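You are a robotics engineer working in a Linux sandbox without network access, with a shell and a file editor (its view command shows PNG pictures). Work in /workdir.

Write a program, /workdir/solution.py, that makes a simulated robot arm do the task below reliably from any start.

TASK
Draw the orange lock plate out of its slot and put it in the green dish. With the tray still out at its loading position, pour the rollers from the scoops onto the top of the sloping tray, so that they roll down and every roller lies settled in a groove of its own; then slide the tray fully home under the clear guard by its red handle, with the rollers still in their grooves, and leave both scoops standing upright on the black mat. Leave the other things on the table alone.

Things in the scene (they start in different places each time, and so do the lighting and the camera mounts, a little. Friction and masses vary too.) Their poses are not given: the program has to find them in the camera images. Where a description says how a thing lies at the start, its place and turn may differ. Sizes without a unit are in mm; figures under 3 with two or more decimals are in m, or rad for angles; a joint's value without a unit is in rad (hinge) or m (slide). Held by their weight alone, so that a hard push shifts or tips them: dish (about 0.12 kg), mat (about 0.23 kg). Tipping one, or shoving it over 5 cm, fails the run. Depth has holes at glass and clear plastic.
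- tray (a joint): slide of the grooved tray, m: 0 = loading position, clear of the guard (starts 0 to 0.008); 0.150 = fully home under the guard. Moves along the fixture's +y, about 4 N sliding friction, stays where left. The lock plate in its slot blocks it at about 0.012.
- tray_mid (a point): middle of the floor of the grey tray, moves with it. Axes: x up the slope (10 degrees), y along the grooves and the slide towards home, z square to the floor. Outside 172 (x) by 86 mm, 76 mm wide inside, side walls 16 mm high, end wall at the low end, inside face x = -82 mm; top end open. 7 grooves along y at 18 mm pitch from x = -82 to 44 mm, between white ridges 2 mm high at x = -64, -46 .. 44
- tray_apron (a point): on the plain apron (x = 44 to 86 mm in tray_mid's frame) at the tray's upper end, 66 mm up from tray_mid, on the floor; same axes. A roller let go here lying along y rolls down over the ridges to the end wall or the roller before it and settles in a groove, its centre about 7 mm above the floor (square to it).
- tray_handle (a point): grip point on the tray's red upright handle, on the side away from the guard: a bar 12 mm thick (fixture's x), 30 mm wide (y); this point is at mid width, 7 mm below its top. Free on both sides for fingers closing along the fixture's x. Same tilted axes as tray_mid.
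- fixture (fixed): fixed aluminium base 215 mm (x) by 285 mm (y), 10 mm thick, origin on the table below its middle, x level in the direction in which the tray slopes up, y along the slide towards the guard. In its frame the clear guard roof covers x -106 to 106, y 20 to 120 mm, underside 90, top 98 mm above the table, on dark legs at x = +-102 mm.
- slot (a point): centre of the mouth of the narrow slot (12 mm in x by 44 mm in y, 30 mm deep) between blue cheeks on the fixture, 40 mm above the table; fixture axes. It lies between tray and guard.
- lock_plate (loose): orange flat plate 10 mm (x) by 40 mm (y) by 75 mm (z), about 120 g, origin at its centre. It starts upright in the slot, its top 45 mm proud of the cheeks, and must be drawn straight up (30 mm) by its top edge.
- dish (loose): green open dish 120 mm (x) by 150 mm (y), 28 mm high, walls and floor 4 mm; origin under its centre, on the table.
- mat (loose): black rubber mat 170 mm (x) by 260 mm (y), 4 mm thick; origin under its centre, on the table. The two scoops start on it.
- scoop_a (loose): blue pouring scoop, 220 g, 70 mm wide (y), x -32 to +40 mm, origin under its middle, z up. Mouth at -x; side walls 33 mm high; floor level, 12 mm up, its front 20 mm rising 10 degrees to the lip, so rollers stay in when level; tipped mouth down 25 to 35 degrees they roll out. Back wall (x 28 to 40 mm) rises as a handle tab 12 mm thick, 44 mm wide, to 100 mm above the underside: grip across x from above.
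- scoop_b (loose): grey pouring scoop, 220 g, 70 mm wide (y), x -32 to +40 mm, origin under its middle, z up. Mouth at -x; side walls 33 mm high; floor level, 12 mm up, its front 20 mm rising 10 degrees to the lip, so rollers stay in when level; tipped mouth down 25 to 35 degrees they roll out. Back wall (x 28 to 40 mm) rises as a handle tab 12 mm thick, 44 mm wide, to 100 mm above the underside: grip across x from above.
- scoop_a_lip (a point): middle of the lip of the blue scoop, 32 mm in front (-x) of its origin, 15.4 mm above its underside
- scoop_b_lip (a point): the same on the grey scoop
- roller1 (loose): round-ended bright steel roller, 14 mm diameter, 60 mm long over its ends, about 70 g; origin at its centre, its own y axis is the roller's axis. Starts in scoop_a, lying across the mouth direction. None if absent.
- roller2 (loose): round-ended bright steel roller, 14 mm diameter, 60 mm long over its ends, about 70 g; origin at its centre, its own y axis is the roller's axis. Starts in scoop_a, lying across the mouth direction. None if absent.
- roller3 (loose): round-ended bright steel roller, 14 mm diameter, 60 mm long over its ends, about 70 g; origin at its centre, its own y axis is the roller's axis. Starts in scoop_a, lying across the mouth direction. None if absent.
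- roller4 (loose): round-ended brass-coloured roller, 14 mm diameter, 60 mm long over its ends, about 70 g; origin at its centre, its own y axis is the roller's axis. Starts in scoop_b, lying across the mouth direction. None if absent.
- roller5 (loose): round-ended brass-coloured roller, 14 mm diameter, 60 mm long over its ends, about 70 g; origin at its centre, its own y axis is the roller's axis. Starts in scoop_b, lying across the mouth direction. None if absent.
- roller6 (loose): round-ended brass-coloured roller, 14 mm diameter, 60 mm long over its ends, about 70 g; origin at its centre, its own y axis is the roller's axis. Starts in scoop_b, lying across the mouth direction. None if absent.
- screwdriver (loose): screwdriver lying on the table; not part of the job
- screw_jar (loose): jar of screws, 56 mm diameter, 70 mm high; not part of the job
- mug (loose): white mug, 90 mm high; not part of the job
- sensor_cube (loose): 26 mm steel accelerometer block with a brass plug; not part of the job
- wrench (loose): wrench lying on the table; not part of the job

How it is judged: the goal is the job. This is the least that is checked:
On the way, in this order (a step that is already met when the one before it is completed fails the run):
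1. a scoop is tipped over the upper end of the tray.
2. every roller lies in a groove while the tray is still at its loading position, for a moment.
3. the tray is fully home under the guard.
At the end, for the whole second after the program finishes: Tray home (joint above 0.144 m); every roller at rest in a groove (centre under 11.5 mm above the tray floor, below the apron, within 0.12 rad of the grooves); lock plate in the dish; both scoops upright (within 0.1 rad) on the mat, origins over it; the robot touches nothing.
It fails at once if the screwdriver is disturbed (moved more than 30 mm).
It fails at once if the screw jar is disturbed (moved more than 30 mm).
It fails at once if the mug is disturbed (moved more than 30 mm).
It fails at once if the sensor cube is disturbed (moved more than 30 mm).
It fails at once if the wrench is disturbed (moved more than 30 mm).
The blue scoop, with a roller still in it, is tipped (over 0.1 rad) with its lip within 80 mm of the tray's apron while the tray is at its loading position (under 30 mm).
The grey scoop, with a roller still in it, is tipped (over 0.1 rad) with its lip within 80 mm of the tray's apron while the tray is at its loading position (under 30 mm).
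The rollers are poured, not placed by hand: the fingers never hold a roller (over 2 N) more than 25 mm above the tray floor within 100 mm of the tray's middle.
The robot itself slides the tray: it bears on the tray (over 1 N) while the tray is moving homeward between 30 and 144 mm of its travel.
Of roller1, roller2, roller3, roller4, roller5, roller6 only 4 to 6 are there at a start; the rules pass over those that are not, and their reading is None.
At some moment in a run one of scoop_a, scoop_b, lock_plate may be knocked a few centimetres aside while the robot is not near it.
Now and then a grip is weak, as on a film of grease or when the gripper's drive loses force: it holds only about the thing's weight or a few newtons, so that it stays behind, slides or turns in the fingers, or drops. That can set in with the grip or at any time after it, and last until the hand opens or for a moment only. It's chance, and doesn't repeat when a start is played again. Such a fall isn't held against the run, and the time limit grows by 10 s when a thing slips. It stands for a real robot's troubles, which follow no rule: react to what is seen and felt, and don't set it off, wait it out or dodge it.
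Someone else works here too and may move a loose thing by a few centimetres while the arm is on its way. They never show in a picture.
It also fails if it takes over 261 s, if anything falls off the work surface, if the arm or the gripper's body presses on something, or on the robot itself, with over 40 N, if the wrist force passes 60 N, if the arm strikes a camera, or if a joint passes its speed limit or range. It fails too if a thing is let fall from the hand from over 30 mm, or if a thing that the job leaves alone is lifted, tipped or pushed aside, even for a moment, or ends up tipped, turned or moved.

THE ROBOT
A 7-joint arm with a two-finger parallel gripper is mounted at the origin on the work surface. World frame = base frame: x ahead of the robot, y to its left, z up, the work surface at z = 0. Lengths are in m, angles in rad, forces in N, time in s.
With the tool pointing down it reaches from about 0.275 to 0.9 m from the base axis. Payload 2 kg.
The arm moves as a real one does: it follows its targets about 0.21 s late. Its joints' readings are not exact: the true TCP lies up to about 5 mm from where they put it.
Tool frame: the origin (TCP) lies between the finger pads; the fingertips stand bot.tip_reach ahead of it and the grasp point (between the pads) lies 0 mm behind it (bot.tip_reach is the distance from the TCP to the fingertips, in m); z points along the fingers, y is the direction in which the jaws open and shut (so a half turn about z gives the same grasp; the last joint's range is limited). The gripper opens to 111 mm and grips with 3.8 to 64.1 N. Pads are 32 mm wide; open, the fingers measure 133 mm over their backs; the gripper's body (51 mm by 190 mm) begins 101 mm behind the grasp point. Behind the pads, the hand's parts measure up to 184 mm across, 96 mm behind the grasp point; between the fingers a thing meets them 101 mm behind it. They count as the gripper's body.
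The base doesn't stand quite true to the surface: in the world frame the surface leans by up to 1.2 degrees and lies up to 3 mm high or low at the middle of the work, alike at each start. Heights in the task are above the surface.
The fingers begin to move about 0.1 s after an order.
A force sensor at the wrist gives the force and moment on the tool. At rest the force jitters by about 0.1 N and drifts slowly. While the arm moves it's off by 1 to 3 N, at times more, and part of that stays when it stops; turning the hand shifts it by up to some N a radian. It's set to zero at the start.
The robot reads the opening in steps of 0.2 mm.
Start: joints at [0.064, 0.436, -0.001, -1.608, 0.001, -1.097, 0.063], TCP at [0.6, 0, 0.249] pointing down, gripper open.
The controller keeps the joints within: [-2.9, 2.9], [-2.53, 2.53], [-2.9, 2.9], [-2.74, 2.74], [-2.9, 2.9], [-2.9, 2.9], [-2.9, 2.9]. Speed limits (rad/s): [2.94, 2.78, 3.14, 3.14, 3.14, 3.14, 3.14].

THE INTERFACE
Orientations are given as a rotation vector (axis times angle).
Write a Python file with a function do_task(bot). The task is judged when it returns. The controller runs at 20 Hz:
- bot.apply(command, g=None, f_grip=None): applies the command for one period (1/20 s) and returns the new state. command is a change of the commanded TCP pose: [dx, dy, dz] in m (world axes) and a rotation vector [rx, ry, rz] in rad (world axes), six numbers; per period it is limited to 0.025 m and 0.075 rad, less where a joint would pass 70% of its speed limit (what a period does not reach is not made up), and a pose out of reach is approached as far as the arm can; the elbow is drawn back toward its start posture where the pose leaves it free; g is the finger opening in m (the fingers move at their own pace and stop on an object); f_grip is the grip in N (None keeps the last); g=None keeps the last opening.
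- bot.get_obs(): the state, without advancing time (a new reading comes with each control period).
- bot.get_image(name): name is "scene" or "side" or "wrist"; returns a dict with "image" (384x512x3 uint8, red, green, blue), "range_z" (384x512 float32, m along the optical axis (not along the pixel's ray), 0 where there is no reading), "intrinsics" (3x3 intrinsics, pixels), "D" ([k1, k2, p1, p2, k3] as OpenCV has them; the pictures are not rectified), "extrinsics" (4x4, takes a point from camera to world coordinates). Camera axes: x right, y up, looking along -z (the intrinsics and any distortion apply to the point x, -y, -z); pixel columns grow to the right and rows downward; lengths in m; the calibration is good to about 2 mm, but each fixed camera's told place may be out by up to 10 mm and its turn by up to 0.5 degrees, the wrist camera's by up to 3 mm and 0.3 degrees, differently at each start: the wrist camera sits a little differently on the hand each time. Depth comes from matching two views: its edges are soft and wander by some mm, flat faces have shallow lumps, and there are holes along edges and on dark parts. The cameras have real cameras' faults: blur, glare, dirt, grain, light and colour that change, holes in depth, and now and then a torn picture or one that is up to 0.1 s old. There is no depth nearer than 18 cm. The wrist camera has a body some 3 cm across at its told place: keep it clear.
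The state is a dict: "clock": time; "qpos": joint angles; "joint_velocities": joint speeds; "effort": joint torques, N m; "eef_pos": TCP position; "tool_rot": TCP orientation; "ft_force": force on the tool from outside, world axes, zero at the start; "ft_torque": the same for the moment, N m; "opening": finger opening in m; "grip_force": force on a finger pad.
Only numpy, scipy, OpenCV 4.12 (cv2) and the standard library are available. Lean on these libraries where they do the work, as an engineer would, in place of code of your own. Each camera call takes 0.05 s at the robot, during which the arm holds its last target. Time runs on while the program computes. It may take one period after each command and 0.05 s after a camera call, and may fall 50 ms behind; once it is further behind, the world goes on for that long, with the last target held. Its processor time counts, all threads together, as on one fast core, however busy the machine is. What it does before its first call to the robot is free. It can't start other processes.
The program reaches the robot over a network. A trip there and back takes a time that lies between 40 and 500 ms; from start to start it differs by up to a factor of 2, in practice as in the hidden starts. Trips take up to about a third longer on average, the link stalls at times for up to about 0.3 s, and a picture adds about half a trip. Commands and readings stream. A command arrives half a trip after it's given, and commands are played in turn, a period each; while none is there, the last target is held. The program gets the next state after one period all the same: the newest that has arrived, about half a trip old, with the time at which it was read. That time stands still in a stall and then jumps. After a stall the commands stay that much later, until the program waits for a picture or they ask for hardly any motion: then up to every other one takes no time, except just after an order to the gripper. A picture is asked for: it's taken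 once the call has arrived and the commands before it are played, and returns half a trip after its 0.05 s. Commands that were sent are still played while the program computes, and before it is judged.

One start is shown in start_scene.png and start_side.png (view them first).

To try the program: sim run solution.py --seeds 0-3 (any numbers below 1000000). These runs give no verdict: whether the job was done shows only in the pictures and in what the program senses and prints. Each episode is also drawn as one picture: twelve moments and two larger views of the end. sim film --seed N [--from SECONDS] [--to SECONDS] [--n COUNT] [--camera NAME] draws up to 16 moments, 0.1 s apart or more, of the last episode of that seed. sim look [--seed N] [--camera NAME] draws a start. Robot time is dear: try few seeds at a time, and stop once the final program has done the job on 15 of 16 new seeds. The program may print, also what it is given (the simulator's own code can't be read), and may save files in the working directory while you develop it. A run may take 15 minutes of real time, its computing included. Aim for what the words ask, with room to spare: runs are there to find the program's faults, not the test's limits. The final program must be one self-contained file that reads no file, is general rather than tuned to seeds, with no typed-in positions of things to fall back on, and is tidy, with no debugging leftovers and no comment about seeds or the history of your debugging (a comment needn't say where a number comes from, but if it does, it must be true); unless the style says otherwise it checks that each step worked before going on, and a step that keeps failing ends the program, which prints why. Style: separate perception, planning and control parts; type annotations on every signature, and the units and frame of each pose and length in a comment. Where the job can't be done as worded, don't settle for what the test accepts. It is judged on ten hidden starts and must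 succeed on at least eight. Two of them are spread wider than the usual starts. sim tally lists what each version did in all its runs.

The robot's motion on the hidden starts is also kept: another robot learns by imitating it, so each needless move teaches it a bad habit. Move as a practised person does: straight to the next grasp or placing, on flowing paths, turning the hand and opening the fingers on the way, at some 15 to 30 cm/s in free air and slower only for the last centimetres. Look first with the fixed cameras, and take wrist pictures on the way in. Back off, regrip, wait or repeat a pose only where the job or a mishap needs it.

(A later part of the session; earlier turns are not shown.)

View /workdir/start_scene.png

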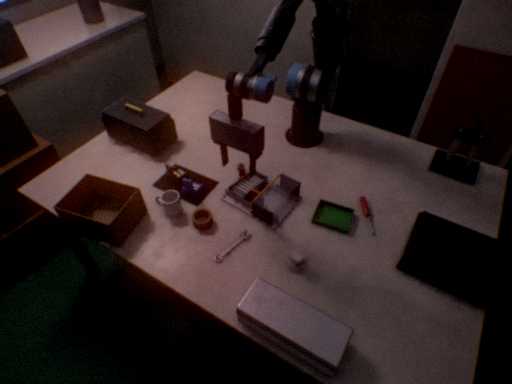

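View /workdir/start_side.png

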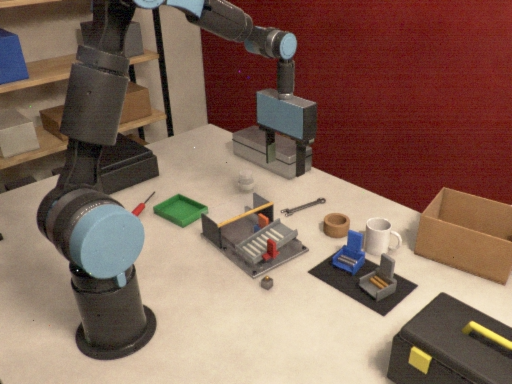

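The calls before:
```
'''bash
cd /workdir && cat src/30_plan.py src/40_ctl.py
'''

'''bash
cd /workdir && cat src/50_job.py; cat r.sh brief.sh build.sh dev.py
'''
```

```text


# ======================================================================================
# Planning
# ======================================================================================

PERIOD = 0.05       # s
FAST, BRISK, SLOW = 0.28, 0.16, 0.06    # m/s: free air, near things, last centimetres
TURN_RATE = 1.0     # rad/s

# Fingers down, jaws along a thing's x, wrist camera on its -y side.
HAND_DOWN = turn(z=-np.pi / 2) @ turn(x=np.pi)
JAWS_ROOM = 0.030   # m, how much wider than a thing the jaws are when they approach it
JAWS_READY = TAB_THICKNESS + JAWS_ROOM
JAWS_WIDE = 0.108   # m, opening that leaves the wrist camera a clear view of the tray

SCOOP_GRIP = shift(0.034, 0.0, 0.060) @ HAND_DOWN           # TCP in a scoop's frame
# TCP in the tray's frame: set back along the handle so that the pads stay clear of the guard.
HANDLE_GRIP = HANDLE_TOP_IN_TRAY @ shift(0.0, -0.009, -0.012) @ HAND_DOWN

TRAVEL_Z = 0.195    # m, world: TCP height at which a held plate or scoop clears everything
CARRY_TILT = np.radians(-4.0)   # mouth up, so that the rollers rest against the back wall
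TRICKLE_TILT = np.radians(14.0)     # the rollers leave before this
TRICKLE_RATE = np.radians(7.0)      # rad/s; faster, they heap up or land on the top ridge
POUR_TILT = np.radians(26.0)
LAY_TILT = np.radians(45.0)     # the plate is let go leaning this far, and settles flat
SCOOP_TOE = shift(x=-0.032)     # front edge of a scoop's underside, in its frame
TOE_ON_APRON = np.array([0.083, 0.0, 0.005])    # m, where that edge stays, in tray_mid's frame

# Shut fingers as a tool: the uphill and downhill edges of their tip, in the tool frame.
UPHILL_EDGE, DOWNHILL_EDGE = shift(0.0, -0.010, 0.011), shift(0.0, 0.010, 0.011)
WEDGE_LEAN = np.radians(26.0)   # uphill from square to the tray, so that the edge fits between rollers
FEEL_FROM, FEEL_TO = 0.020, 0.010   # m above the tray's floor: where the edge should meet them
FEEL_SPEED = 0.006              # m/s


@dataclass(frozen=True)
class Leg:
    """A straight stretch of a path."""
    pose: Pose                          # TCP at its end, world
    speed: float = FAST                 # m/s
    turn_rate: float = TURN_RATE        # rad/s
    opening: Optional[float] = None     # m, ordered as the stretch begins


def trajectory(start: Pose, legs: Sequence[Leg], blend: float) -> list[tuple[Pose, Optional[float]]]:
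    """TCP pose and opening for each period. The legs are run at their speeds and the result is
    smoothed over `blend` s, which rounds corners and eases starts and stops."""
    knots = np.array([np.r_[pose[:3, 3], rotation_between(start, pose)]
                      for pose in [start] + [leg.pose for leg in legs]])
    durations = [max(np.linalg.norm(step[:3]) / leg.speed, np.linalg.norm(step[3:]) / leg.turn_rate, 1e-3)
                 for step, leg in zip(np.diff(knots, axis=0), legs)]
    times = np.r_[0.0, np.cumsum(durations)]
    window = np.hanning(round(blend / PERIOD) + 2)[1:-1]
    ticks = PERIOD * np.arange(2 - len(window), np.ceil(times[-1] / PERIOD) + len(window))
    samples = np.array([np.convolve(np.interp(ticks, times, knot), window / window.sum(), "valid")
                        for knot in knots.T]).T
    current = np.clip(np.searchsorted(times, PERIOD * np.arange(len(samples)) - blend / 2) - 1, 0, len(legs) - 1)
    heading = shift(*-start[:3, 3]) @ start
    return [(shift(*sample[:3]) @ turn(*sample[3:]) @ heading, legs[index].opening)
            for sample, index in zip(samples, current)]


def raised(pose: Pose, height: float) -> Pose:
    """The same pose `height` m higher."""
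    return shift(z=height) @ pose


def descend_to(grip: Pose, clear: float, opening: Optional[float] = None) -> list[Leg]:
    """Line up `clear` m above a TCP pose and come straight down on it."""
    return [Leg(raised(grip, clear), opening=opening), Leg(raised(grip, min(clear, 0.015)), BRISK), Leg(grip, SLOW)]


def lift_to(start: Pose, clear: float, end: Pose, opening: Optional[float] = None) -> list[Leg]:
    """Rise straight up by `clear` m and go on to the TCP pose `end`, gaining its height early."""
    top = raised(start, clear)
    gap = end[:2, 3] - top[:2, 3]
    share = min(0.3, 0.03 / max(float(np.linalg.norm(gap)), 1e-6))
    crest = (shift(*(top[:2, 3] + share * gap), max(top[2, 3], end[2, 3]))
             @ turn(*(share * rotation_between(top, end))) @ shift(*-top[:3, 3]) @ top)
    return [Leg(raised(start, min(clear, 0.01)), 1.5 * SLOW), Leg(top, BRISK), Leg(crest),
            Leg(end, opening=opening)]


def facing(pose: Pose, yaw: float) -> Pose:
    """The same pose turned about its z to the world heading `yaw` (rad)."""
    return pose @ turn(z=yaw - yaw_of(pose))


def viewpoint(grip: Pose, back: float, z: float = TRAVEL_Z) -> Pose:
    """TCP pose at world height `z` (m) over a TCP pose, but `back` m away from the wrist camera's
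    side, so that the fingers do not hide what is below."""
    return at_height(grip @ shift(x=-back), z)


def tray_viewpoint(tray: Pose) -> Pose:
    """TCP pose over the handle from which the whole tray shows between wide-open fingers."""
    return viewpoint(tray @ HANDLE_GRIP, 0.0)


def plate_grip(plate: Plate) -> Pose:
    """TCP in the plate's frame: by its top edge, or with the fingertips just off what it lies on."""
    return shift(z=max(plate.half[2] - 0.013, 0.0135 - plate.half[2])) @ HAND_DOWN


def laying_pose(dish: Pose, plate: Plate, yaw: float) -> Pose:
    """Pose at which the plate is let go in the dish: flat if it is held so, otherwise leaning
    on its foot, so that it settles flat in the middle."""
    floor = facing(dish, yaw) @ shift(z=DISH_FLOOR + 0.0015)
    if plate.half[2] < plate.half[0]:
        return floor @ shift(z=plate.half[2] + 0.002)
    return floor @ shift(x=plate.half[2] - 0.004) @ turn(y=-LAY_TILT) @ shift(plate.half[0], 0.0, plate.half[2])


def pouring_pose(tray: Pose, tilt: float) -> Pose:
    """Pose of a scoop tipped mouth down by `tilt` (rad), its toe just above the apron."""
    return tray @ shift(*carry(FLOOR_IN_TRAY, TOE_ON_APRON)) @ turn(y=-tilt) @ inverse(SCOOP_TOE)


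def pouring_legs(tray: Pose, hand_in_scoop: Pose) -> list[Leg]:
    """Lower the scoop between the tray's walls and tip it about its toe."""
    level = pouring_pose(tray, 0.0) @ hand_in_scoop
    cradled = pouring_pose(tray, CARRY_TILT) @ hand_in_scoop
    tips = [(tilt, TRICKLE_RATE) for tilt in np.linspace(0.06, TRICKLE_TILT, 3)]
    tips += [(tilt, 5 * TRICKLE_RATE) for tilt in np.linspace(TRICKLE_TILT, POUR_TILT, 3)[1:]]
    return [Leg(raised(cradled, 0.028), BRISK), Leg(raised(level, 0.002), SLOW)] + [
        Leg(pouring_pose(tray, tilt) @ hand_in_scoop, SLOW, rate) for tilt, rate in tips]


def leaving_legs(tray: Pose, hand_in_scoop: Pose) -> list[Leg]:
    """Lift the tipped scoop out from between the tray's walls, righting it on the way."""
    return [Leg(raised(pouring_pose(tray, 0.6 * POUR_TILT) @ hand_in_scoop, 0.030), BRISK),
            Leg(raised(pouring_pose(tray, 0.25 * POUR_TILT) @ hand_in_scoop, 0.058))]


def parking_pose(mat: Pose, wanted: Pose, blocked: Array) -> Pose:
    """The pose nearest `wanted` at which a scoop stands well on the mat, with it and the opening
    fingers clear of the points `blocked` (m, world xy)."""
    axes = [np.linspace(-size, size, 21) for size in MAT_HALF - 0.052]
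    places = carry(mat, np.stack(np.meshgrid(*axes, [MAT_THICKNESS]), axis=-1).reshape(-1, 3))
    offsets = (blocked - places[:, None, :2]) @ wanted[:2, :2]
    gaps = (np.abs(offsets - [0.015, 0.0]) - [0.047, 0.035]).max(axis=2).min(axis=1)
    costs = np.linalg.norm(places[:, :2] - wanted[:2, 3], axis=1) + 20 * np.maximum(0.02 - gaps, 0.0)
    return shift(*(places[costs.argmin()] - mat[:3, 3])) @ facing(mat, yaw_of(wanted))


def mat_margin(mat: Pose, scoop: Pose) -> float:
    """How far (m) the scoop's origin is inside the mat's nearest edge."""
    return float((MAT_HALF - np.abs((inverse(mat) @ scoop)[:2, 3])).min())


@dataclass(frozen=True)
class Fingertip:
    """Plans moves of one edge of the shut fingers along the middle of the tray."""
    floor: Pose         # tray_mid's frame, world
    edge: Pose          # the edge in the tool frame
    lean: float         # rad, of the fingers uphill from square to the floor

    def legs(self, path: Sequence[tuple[float, float, float]]) -> list[Leg]:
        """Legs through points given as x and z (m, tray_mid's frame) and speed (m/s)."""
        hand = turn(y=self.lean) @ HAND_DOWN @ inverse(self.edge)
        return [Leg(self.floor @ shift(x, 0.0, z) @ hand, speed, opening=0.0) for x, z, speed in path]

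    def height(self, hand: Pose) -> float:
        """Height (m) of the edge above the floor for a TCP pose."""
        return float((inverse(self.floor) @ hand @ self.edge)[2, 3])


def roller_to_nudge(load: Load) -> int:
    """The lowest roller that is perched on a ridge, else the one furthest from a seat."""
    astray = load.astray()
    return int(np.argmax(astray >= min(0.0055, astray.max())))


def feeling_path(gap: float) -> list[tuple[float, float, float]]:
    """Down into the gap between two rollers at x = `gap` (m), creeping where it should touch."""
    x = gap - 0.002
    return [(x, 0.050, FAST), (x, FEEL_FROM + 0.008, BRISK), (x, FEEL_FROM - 0.001, 0.04), (x, FEEL_TO, FEEL_SPEED)]


def nudging_path(gap: float, touch: float, above: int) -> list[tuple[float, float, float]]:
    """From first touch at x = `gap`, z = `touch` (m): push the roller uphill until the `above`
    rollers beyond it are over their ridges, and let it back gently into its groove. The push
    ends rising, which rolls it up the ridge; a level push would jam it there."""
    spare = 0.002 * max(3 - above, 0)   # m; a shorter row needs less push
    steps = ((0.006, -0.005, 0.025), (0.0145 - spare / 2, -0.0077, 0.025),
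             (0.023 - spare, -0.0025 - 0.4 * spare, 0.022), (0.010, 0.0015, 0.022), (0.010, 0.015, SLOW))
    return [(gap + x, touch + z, speed) for x, z, speed in steps] + [(gap + 0.010, 0.06, FAST)]


def sweeping_path(topmost: float) -> list[tuple[float, float, float]]:
    """Push rollers that have stalled on the apron, the last at x = `topmost` (m), over the top ridge."""
    behind, crest = topmost + 0.013, RIDGES[-1] + 0.007
    return [(behind, 0.050, FAST), (behind, 0.025, BRISK), (behind, 0.008, SLOW), (crest + 0.006, 0.008, 0.04),
            (crest - 0.004, 0.011, 0.04), (crest - 0.004, 0.025, SLOW), (crest - 0.004, 0.06, FAST)]


# ======================================================================================
# Control
# ======================================================================================

FORCE_LIMIT = 28.0      # N of unexpected wrist force at which a move is abandoned
TOUCH_FORCE = 3.0       # N
EMPTY_JAWS = 0.005      # m; a smaller opening means that nothing is held


class Robot:
    """Streams paths to the arm, watches grip and wrist force, and takes pictures."""

    def __init__(self, bot: Any) -> None:
        self.bot = bot
        self.state: dict[str, Any] = bot.get_obs()
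        self.target = self.measured_pose()      # commanded TCP, world
        self.opening: float = self.state["opening"]     # m, commanded
        self.holding = False
        self.grip = 0.0         # N, commanded
        self.turn_back = 0.0    # m; see grasp
        self.lost_at: Optional[Pose] = None     # TCP, world, when the thing last gripped got away
        self.jaw_offset = 0.0   # m, tool y at which the wrist camera sees the middle of the jaws
        self.slope: Optional[Array] = None      # the table's, as last seen
        self.camera_in_tool = inverse(self.target) @ bot.get_image("wrist")["extrinsics"]

    def measured_pose(self) -> Pose:
        return shift(*self.state["eef_pos"]) @ turn(*self.state["tool_rot"])

    def _step(self, pose: Pose, opening: Optional[float] = None, grip: Optional[float] = None) -> None:
        command = np.r_[pose[:3, 3] - self.target[:3, 3], rotation_between(self.target, pose)]
        order = None if opening == self.opening else opening
        self.state = self.bot.apply(command, order, grip)
        self.target = pose
        self.opening = self.opening if opening is None else opening

    def wait(self, seconds: float) -> None:
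        for _ in range(round(seconds / PERIOD)):
            self._step(self.target)

    def move(self, legs: Sequence[Leg], blend: float = 0.45) -> None:
        """Follow the legs. Losing a held thing or meeting an obstacle is a Setback."""
        rest = np.array(self.state["ft_force"])
        passed = [self.target]
        turn_back, self.turn_back = self.turn_back, 0.0
        for pose, opening in trajectory(self.target, legs, blend):
            self._step(pose, opening)
            passed.append(pose)
            if np.linalg.norm(self.state["ft_force"] - rest) > FORCE_LIMIT:
                self._back_off(passed)
                raise Setback("the hand met something on its way")
            if self._just_lost():
                self._brake(passed)
                raise Setback("it slipped out of the fingers")
            if self.state["grip_force"] < self.grip / 2 and np.linalg.norm((pose - passed[0])[:3, 3]) < turn_back:
                self._brake(passed)
                self.holding = False
                self.move(descend_to(passed[0], max(self.target[2, 3] - passed[0][2, 3] - 0.02, 0.0)))
                self.release(self.state["opening"] + JAWS_ROOM)
                raise Setback("the grip went weak, so it was set down again")

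    def feel(self, legs: Sequence[Leg], expected: Callable[[Pose], bool]) -> Pose:
        """Follow the legs until the fingers touch down at a TCP pose where that is `expected`, and
        return that pose as measured; the path's end if nothing is felt."""
        forces = []
        path = trajectory(self.target, legs, 0.3)
        for pose, opening in path + path[-1:] * 8:
            self._step(pose, opening)
            forces.append(self.state["ft_force"][2])
            push = forces[-1] - np.median(forces)
            if push > TOUCH_FORCE and expected(self.measured_pose()):
                return self.measured_pose()
            if push > FORCE_LIMIT / 2:
                self._back_off([pose for pose, _ in path[:len(forces)]])
                raise Setback("the hand met something on its way")
        return self.target

    def travel(self, pose: Pose, opening: Optional[float] = None) -> None:
        """Go to a TCP pose at travelling height, rising first if the hand is among things."""
        if np.allclose(pose, self.target, atol=0.004) and opening in (None, self.opening):
            return
        clear = TRAVEL_Z - 0.05 - self.target[2, 3]
        self.move(lift_to(self.target, clear, pose, opening) if clear > 0 else [Leg(pose, opening=opening)])

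    def _just_lost(self) -> bool:
        """Whether the jaws have shut on nothing where they held a thing."""
        lost = self.holding and self.state["opening"] < EMPTY_JAWS
        if lost:
            self.holding, self.lost_at = False, self.measured_pose()
        return lost

    def _brake(self, passed: Sequence[Pose]) -> None:
        """Come to rest gently from the speed of the last step."""
        step = passed[-1][:3, 3] - passed[-2][:3, 3]
        for share in (0.75, 0.5, 0.25):
            self._step(shift(*(share * step)) @ self.target)

    def _back_off(self, passed: Sequence[Pose]) -> None:
        """Retrace the path to a little before where the arm was held up."""
        gaps = [np.linalg.norm(pose[:3, 3] - self.state["eef_pos"]) for pose in passed]
        for pose in passed[max(int(np.argmin(gaps)) - 4, 0):-1][::-1]:
            self._step(pose)
        self.wait(0.3)

    def grasp(self, width: float, force: float, turn_back: float = 0.0) -> None:
        """Close with `force` N on a thing `width` m wide. If the force sags within the first
        `turn_back` m of the next move, the thing is put back."""
        self.lost_at = None
        self.wait(0.15)
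        self._step(self.target, 0.0, force)
        for _ in range(40):
            before = self.state
            self._step(self.target)
            still = self.state["clock"] > before["clock"] and before["opening"] - self.state["opening"] < 5e-4
            if still and (self.state["grip_force"] > 1.0 or self.state["opening"] < EMPTY_JAWS):
                break
        log('grasp',self.state['opening'],self.state['grip_force'],self.state['ft_force'])
        self.holding = abs(self.state["opening"] - width) < 0.004
        if not self.holding:
            self.release(width + JAWS_ROOM)
            raise Setback("the fingers did not close on it")
        self.grip, self.turn_back = force, turn_back

    def release(self, opening: float) -> None:
        """Open the fingers to `opening` m once the arm has caught up, and let them clear the thing."""
        self.holding = False
        self.wait(0.25)
        self._step(self.target, opening)
        self.wait(0.2)

    def look(self) -> View:
        """A wrist picture, taken once the arm has caught up with its target."""
        self.wait(0.25)
        shot = self.bot.get_image("wrist")
        self.state = self.bot.get_obs()
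        hand = placed(inverse(self.camera_in_tool), hand_shape(self.state["opening"]))
        view = View(shot, 2, 0.001, self.slope, hand)
        self.slope = view.table[:2]
        tool = self.tool_in(view)
        log('look',self.state['clock'],inverse(self.target)@tool,view.table,self.state['ft_force'])
        if np.linalg.norm(tool[:3, 3] - self.target[:3, 3]) > 0.008:    # a command was cut short
            self.target = tool
        if self._just_lost():
            raise Setback("it slipped out of the fingers")
        return view

    def tool_in(self, view: View) -> Pose:
        """TCP pose (world) when the wrist picture was taken."""
        return view.camera @ inverse(self.camera_in_tool)

    def overview(self, camera: str) -> View:
        """A picture from a fixed camera."""
        return View(self.bot.get_image(camera), 1, 0.004)
```

```text


# ======================================================================================
# The job
# ======================================================================================

TRIES = 5
PLATE_FORCE, SCOOP_FORCE, HANDLE_FORCE = 20.0, 32.0, 12.0   # N of grip
ON_MAT = 0.030      # m that a scoop's origin has to be inside the mat's edge
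HOME = TRAY_TRAVEL - 0.003      # m of slide from which the tray counts as home


def insist(what: str, step: Callable[[], None]) -> None:
    """Try a step until it works. Each try starts from the state that the last one left."""
    for _ in range(TRIES):
        try:
            return step()
        except Setback as setback:
            reason = str(setback)
            print(f"{what}: {reason}")
    raise StepFailed(f"could not {what} in {TRIES} tries: {reason}")


class Job:
    """The steps of the job, each with its check."""

    def __init__(self, robot: Robot) -> None:
        self.robot = robot
        self.scene: Scene
        self.plate: Optional[Plate] = None      # as last picked up
        self.plate_seen: Optional[Array] = None  # m, world: where it lies once out of its slot
        self.hand_in_scoop = SCOOP_GRIP         # TCP in the frame of the scoop that is held
        self.rollers = [0, 0]                   # most that were seen in each scoop
        self.loaded = [True, True]              # whether each scoop may still hold any
        self.load: Optional[Load] = None        # the tray's, if just seen
        self.tray_touched = False

    def run(self) -> None:
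        insist("survey the table", self.survey_table)
        insist("put the lock plate in the dish", lambda: self.stow_plate(self.scoop_viewpoint(0)))
        insist("empty the first scoop", lambda: self.serve_scoop(0, lambda: self.scoop_viewpoint(1), JAWS_READY))
        insist("empty the second scoop",
               lambda: self.serve_scoop(1, lambda: tray_viewpoint(self.scene.tray), JAWS_WIDE))
        insist("settle the rollers", self.settle_rollers)
        insist("slide the tray home", self.slide_tray)
        insist("leave everything in its place", self.tidy)

    def survey_table(self) -> None:
        try:
            view = self.robot.overview("side")
            self.scene = survey(view)
        except Setback:
            view = self.robot.overview("scene")
            self.scene = survey(view)
        self.robot.slope = view.table[:2]
        self.scene.scoops.sort(key=lambda scoop: np.linalg.norm(scoop[:2, 3] - self.scene.tray[:2, 3]))

    # ---- Lock plate ----

    def stow_plate(self, onward: Pose) -> None:
        """Put the plate in the dish and go on to the TCP pose `onward`."""
        robot, scene = self.robot, self.scene
        if not robot.holding:
            self.pick_plate()
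        robot.travel(self.dish_viewpoint())
        scene.dish = locate_dish(robot.look(), scene.dish)
        release = laying_pose(scene.dish, self.plate, yaw_of(scene.fixture)) @ plate_grip(self.plate)
        robot.move(descend_to(release, 0.04))
        robot.release(2 * self.plate.half[0] + 0.024)
        withdrawn = release @ shift(z=-0.045)
        upright = shift(*(withdrawn[:2, 3] - onward[:2, 3])) @ onward
        robot.move([Leg(withdrawn, BRISK), Leg(at_height(upright, TRAVEL_Z - 0.015), turn_rate=1.3),
                    Leg(onward, opening=JAWS_READY)])
        self.plate_seen = scene.dish[:3, 3]
        if not self.plate_in_dish(robot.overview("side")):
            raise Setback("it is not in the dish")

    def pick_plate(self) -> None:
        robot, scene = self.robot, self.scene
        plate = None
        in_slot = scene.fixture @ PLATE_IN_FIXTURE
        if self.plate_seen is None and (self.plate is None or np.linalg.norm(robot.target[:2, 3] - in_slot[:2, 3]) < 0.05):
            robot.travel(viewpoint(in_slot @ HAND_DOWN, 0.008, 0.24), JAWS_READY)
            view = robot.look()
            locate_station(view, scene)
            plate = locate_slotted_plate(view, scene.fixture)
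        self.plate = plate = plate or self.find_loose_plate()
        grip = plate.pose @ plate_grip(plate)
        robot.move(descend_to(grip, 0.05, 2 * plate.half[0] + JAWS_ROOM))
        robot.grasp(2 * plate.half[0], PLATE_FORCE, turn_back=0.025)

    def find_loose_plate(self) -> Plate:
        """Look for the plate after it has been dropped or knocked away."""
        robot = self.robot
        heading = yaw_of(self.scene.fixture)
        lost_at = robot.target if self.plate_seen is None else shift(*self.plate_seen)
        spot = spot_plate(robot.overview("side"), lost_at)
        if spot is None:
            spot = spot_plate(robot.overview("scene"), lost_at)
        self.plate_seen = lost_at[:3, 3] if spot is None else spot
        robot.travel(viewpoint(shift(*self.plate_seen) @ turn(z=heading) @ HAND_DOWN, 0.02, 0.23), JAWS_WIDE)
        plate = locate_loose_plate(robot.look(), self.plate_seen, heading)
        if plate is None:
            raise Setback("it is nowhere to be seen")
        self.plate_seen = None
        return plate

    def plate_in_dish(self, view: View) -> bool:
        """Check in a fixed camera's view, and from above if that leaves a doubt."""
        robot, scene = self.robot, self.scene
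        if shows_plate_in_dish(view, scene.dish):
            return True
        robot.travel(self.dish_viewpoint(), JAWS_WIDE)
        return shows_plate_in_dish(robot.look(), scene.dish)

    def dish_viewpoint(self) -> Pose:
        return viewpoint(facing(self.scene.dish, yaw_of(self.scene.fixture)) @ HAND_DOWN, 0.0)

    # ---- Scoops ----

    def scoop_viewpoint(self, index: int) -> Pose:
        return viewpoint(self.scene.scoops[index] @ SCOOP_GRIP, 0.025)

    def serve_scoop(self, index: int, onward: Callable[[], Pose], opening: float) -> None:
        """Empty a scoop into the tray, stand it on the mat, and go on to the TCP pose that
        `onward` gives, the jaws at `opening` m."""
        robot = self.robot
        try:
            if not robot.holding:
                self.pick_scoop(index)
            if self.loaded[index]:
                self.pour(index)
            self.park_scoop(index)
        except Setback:
            if robot.lost_at is not None:
                self.scene.scoops[index] = robot.lost_at @ inverse(self.hand_in_scoop)
            raise
        robot.travel(onward(), opening)
        if not self.scoop_on_mat(index, robot.overview("side")):
            raise Setback("it does not stand on the mat")

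    def pick_scoop(self, index: int) -> None:
        robot, scene = self.robot, self.scene
        others = [scene.scoops[1 - index]]
        robot.travel(self.scoop_viewpoint(index), JAWS_READY)
        view = robot.look()
        scoop = locate_scoop(view, scene.scoops[index], others)
        if scoop is None:
            spotted = spot_scoop(robot.overview("side"), scene.scoops[index], square(0.15), 180, others)
            scene.scoops[index] = scene.scoops[index] if spotted is None else spotted
            raise Setback("it does not stand where it was last seen")
        scene.scoops[index], scene.mat = scoop, locate_mat(view, scene.mat)
        count = count_in_scoop(view, scoop)
        self.rollers[index], self.loaded[index] = max(count, self.rollers[index]), count > 0
        self.hand_in_scoop = SCOOP_GRIP
        robot.move(descend_to(scoop @ SCOOP_GRIP, 0.065))
        robot.grasp(TAB_THICKNESS, SCOOP_FORCE, turn_back=0.13)

    def inspect_held_scoop(self, around: Shape) -> tuple[View, int]:
        """Update where the scoop sits in the hand. Returns the wrist view, with the scoop masked
        out, and the number of rollers that show in the scoop."""
        view = self.robot.look()
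        hand = self.robot.tool_in(view)
        scoop = locate_held_scoop(view, hand @ inverse(self.hand_in_scoop), around)
        if scoop is None:
            raise Setback("the wrist camera does not make out the scoop in the hand")
        self.hand_in_scoop = inverse(scoop) @ hand
        count = count_in_scoop(view, scoop)
        view.mask_out(scoop, SCOOP)
        return view, count

    def pour(self, index: int) -> None:
        """Carry the scoop to the tray and tip it, allowing for how it then sits in the fingers."""
        robot, scene = self.robot, self.scene
        over = at_height(pouring_pose(scene.tray, CARRY_TILT) @ SCOOP_GRIP, TRAVEL_Z)
        if not np.allclose(over, robot.target, atol=0.004):
            robot.move(lift_to(robot.target, max(TRAVEL_Z - 0.05 - robot.target[2, 3], 0.0), over), blend=0.6)
        view, _ = self.inspect_held_scoop(scene.station())
        grip_in_tool = inverse(self.hand_in_scoop) @ SCOOP_GRIP
        log('grip',grip_in_tool,robot.state['grip_force'])
        if np.linalg.norm(grip_in_tool[:3, 3]) < 0.006:
            robot.jaw_offset = float(grip_in_tool[1, 3])
        locate_tray(view, scene)
        robot.move(pouring_legs(scene.tray, self.hand_in_scoop), blend=0.35)
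        robot.wait(0.15)
        self.loaded[index] = False

    def park_scoop(self, index: int) -> None:
        """Stand the held scoop on the mat, where it came from if that place is still good."""
        robot, scene = self.robot, self.scene
        other = placed(scene.scoops[1 - index], SCOOP)
        outline = np.vstack([part.corners()[:, :2] for part in other])
        wanted = parking_pose(scene.mat, scene.scoops[index], outline)
        hover = viewpoint(wanted @ SCOOP_GRIP, 0.07)
        if lean_of(robot.target @ inverse(HAND_DOWN)) > 0.2:
            robot.move(leaving_legs(scene.tray, self.hand_in_scoop) + [Leg(hover)])
        else:
            robot.travel(hover)
        view, count = self.inspect_held_scoop(other)
        if count:
            self.loaded[index] = True
            raise Setback("a roller has stayed in it")
        scene.mat = locate_mat(view, scene.mat)
        scene.scoops[index] = parking_pose(scene.mat, wanted, np.vstack([obstacles(view), outline]))
        log('park',inverse(scene.mat)@scene.scoops[index])
        robot.move(descend_to(raised(scene.scoops[index] @ self.hand_in_scoop, 0.001), 0.10))
        robot.release(JAWS_READY)

    def scoop_on_mat(self, index: int, view: View) -> bool:
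        """Check in a fixed camera's view that a scoop stands well on the mat."""
        scene = self.scene
        scoop = spot_scoop(view, scene.scoops[index], square(0.08), 60, [scene.scoops[1 - index]])
        if scoop is None:
            return False
        margin = mat_margin(locate_mat(view, scene.mat), scoop)
        log('on mat',margin)
        if margin < ON_MAT or np.linalg.norm(scoop[:2, 3] - scene.scoops[index][:2, 3]) > 0.025:
            scene.scoops[index] = scoop
        return margin >= ON_MAT

    # ---- Tray ----

    def inspect_tray(self) -> Load:
        self.robot.travel(tray_viewpoint(self.scene.tray), JAWS_WIDE)
        view = self.robot.look()
        locate_tray(view, self.scene)
        return read_tray(view, self.scene.tray)

    def settle_rollers(self) -> None:
        """Rollers that run down together stop against each other, closer than the grooves are
        spaced, with one on a ridge. A stroke of the fingertips gives each its own groove."""
        load = self.load or self.inspect_tray()
        self.load = None
        if len(load.unsettled()):
            self.stroke(load)
            load = self.inspect_tray()
        if len(load.unsettled()):
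            self.load = load
            raise Setback("not every roller lies in a groove of its own")
        if len(load.places) < sum(self.rollers):
            raise Setback(f"only {len(load.places)} of {sum(self.rollers)} rollers show in the tray")

    def stroke(self, load: Load) -> None:
        """Make the one fingertip stroke that the load needs most, and return to the viewpoint."""
        robot, tray = self.robot, self.scene.tray
        floor, seen = tray @ FLOOR_IN_TRAY, shift(y=robot.jaw_offset)
        back = [Leg(tray_viewpoint(tray), opening=JAWS_WIDE)]
        if load.places[-1] > RIDGES[-1] - 0.003:
            robot.move(Fingertip(floor, seen @ DOWNHILL_EDGE, 0.0).legs(sweeping_path(load.places[-1])) + back, 0.3)
            return
        if load.tops.max() > 0.02:
            raise Setback("the rollers lie heaped")
        index = max(roller_to_nudge(load), 1)
        gap = load.places[index] - 0.007
        wedge = Fingertip(floor, seen @ UPHILL_EDGE, WEDGE_LEAN)
        touch = robot.feel(wedge.legs(feeling_path(gap)), lambda hand: wedge.height(hand) < FEEL_FROM + 0.003)
        log('touch',wedge.height(touch)*1000,wedge.height(robot.target)*1000,robot.state['ft_force'])
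        robot.move(wedge.legs(nudging_path(gap, wedge.height(touch), len(load.places) - 1 - index)) + back, 0.3)

    def slide_tray(self) -> None:
        """Slide the tray by its handle. The light grip lets the pads slip at the end stop."""
        robot, scene = self.robot, self.scene
        if self.tray_touched:
            self.check_slide()
            if scene.slide() > HOME:
                return
        self.tray_touched = True
        grip = scene.tray @ HANDLE_GRIP @ shift(y=-robot.jaw_offset)
        robot.move(descend_to(grip, 0.05, JAWS_READY))
        robot.grasp(TAB_THICKNESS, HANDLE_FORCE)
        along, rest = scene.fixture[:3, 1], TRAY_TRAVEL - scene.slide()
        robot.move([Leg(shift(*along * max(rest - 0.015, 0.0)) @ grip, 0.12),
                    Leg(shift(*along * (rest + 0.002)) @ grip, 0.035)])
        robot.release(JAWS_READY)
        self.check_slide()
        if scene.slide() < HOME:
            raise Setback(f"it stands {1000 * (TRAY_TRAVEL - scene.slide()):.0f} mm short of home")

    def check_slide(self) -> None:
        """Let go, rise, and see where the handle is."""
        robot = self.robot
        if robot.opening < JAWS_READY:
            robot.release(JAWS_READY)
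        robot.travel(at_height(robot.target, TRAVEL_Z))
        locate_handle(robot.look(), self.scene)

    # ---- Last look ----

    def tidy(self) -> None:
        """Put back whatever has been knocked out of its place meanwhile."""
        robot = self.robot
        while True:
            view = robot.overview("side")
            astray = [index for index in range(2) if not self.scoop_on_mat(index, view)]
            if astray:
                self.serve_scoop(astray[0], lambda: at_height(robot.target, TRAVEL_Z), JAWS_READY)
            elif not self.plate_in_dish(view):
                self.stow_plate(self.dish_viewpoint())
            else:
                return


def do_task(bot: Any) -> None:
    try:
        Job(Robot(bot)).run()
    except StepFailed as failure:
        print(f"Stopped: {failure}")
    else:
        print("Done: plate in the dish, each roller in its own groove, tray home, scoops on the mat.")
#!/bin/bash
# run dev wrapper, name the recordings by seed
cd /workdir; ./build.sh; sim run ${2:-dev.py} --seeds $1 > last.txt 2>&1
python3 - <<'P'
import re,os
t=open('last.txt').read(); open('all.txt','a').write(t)
for m in re.finditer(r'seed (\d+): (?:(?!\nseed ).)*?REC (\w+)',t,re.S):
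    try: os.rename(f'rec/{m[2]}.pkl',f'rec/s{m[1]}.pkl')
    except Exception as e: print(e)
P
cat last.txt
grep -vE "^    (look|mat |in scoop| spot scoop|slotted|survey|grasp|tray |held 0.9|scoop 0.[5-7]|station|REC|park|grip|on mat 0.0[4-9]|in dish [0-9]{4}|handle .* 0.1(49|50|51)|dish 0| spot plate)|printed:|drawn" last.txt | sed 's/(forces smoothed over 0.04 s; joint_speed as a share of its limit)//'
#!/bin/bash
cd /workdir; cat src/10_head.py src/20_perc.py src/30_plan.py src/40_ctl.py src/50_job.py > full.py
grep -vE '^\s*log\(' full.py > solution.py
import numpy as np, pickle, os, sys, types, traceback, hashlib
from scipy.spatial.transform import Rotation as R
S=types.ModuleType('S');sys.modules['S']=S
exec(compile(open('/workdir/full.py').read(),'full.py','exec'),S.__dict__)
def fmt(x):
    if isinstance(x,np.ndarray) and x.shape==(4,4):
        return '<'+' '.join(f'{v:.1f}' for v in x[:3,3]*1000)+' | '+' '.join(f'{v:.1f}' for v in np.degrees(R.from_matrix(x[:3,:3]).as_rotvec()))+'>'
    if isinstance(x,np.ndarray): return np.array2string(x,precision=4 if abs(x).max(initial=0)<.1 else 2,suppress_small=True)
    if isinstance(x,(float,np.floating)): return f'{x:.4g}'
    return str(x)
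REC={'shots':[],'steps':[],'log':[]}
def log(*a):
    REC['log'].append((len(REC['shots']),len(REC['steps']),a)); print(*map(fmt,a))
S.log=log
class Proxy:
    def __init__(s,b): s.b=b; s.tip_reach=b.tip_reach
    def get_obs(s): return s.b.get_obs()
    def get_image(s,n):
        im=s.b.get_image(n); REC['shots'].append((n,im,s.b.get_obs())); return im
    n=0;k=0;inj=None
    def apply(s,c,g=None,f_grip=None):
        s.k+=1
        if g==0 and f_grip: s.n+=1;s.k=0;s.f=f_grip
        if s.inj and s.n==s.inj[0]:
            _,t,mode,dur=s.inj
            if s.k==int(t*20):
                print('INJECT',s.inj,s.b.get_obs()['clock'])
                if mode=='weak': f_grip=3.8
                else: g=s.b.get_obs()['opening']+.002
            if dur and s.k==int(t*20)+dur:
                if mode=='weak': f_grip=s.f
                else: g=0.
        o=s.b.apply(c,g,f_grip); REC['steps'].append((np.array(c),g,f_grip,o)); return o
def do_task(bot):
    tag=f'{os.getpid()}_{os.urandom(2).hex()}'; print('REC',tag)
    for f in sorted(os.listdir('/workdir/inj')):
        try: os.rename('/workdir/inj/'+f,'/tmp/used_'+f); Proxy.inj=eval(open('/tmp/used_'+f).read()); break
        except OSError: pass
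    try: S.do_task(Proxy(bot))
    except Exception: print(traceback.format_exc()[-900:])
    finally: pickle.dump(REC,open(f'/workdir/rec/{tag}.pkl','wb'))
```

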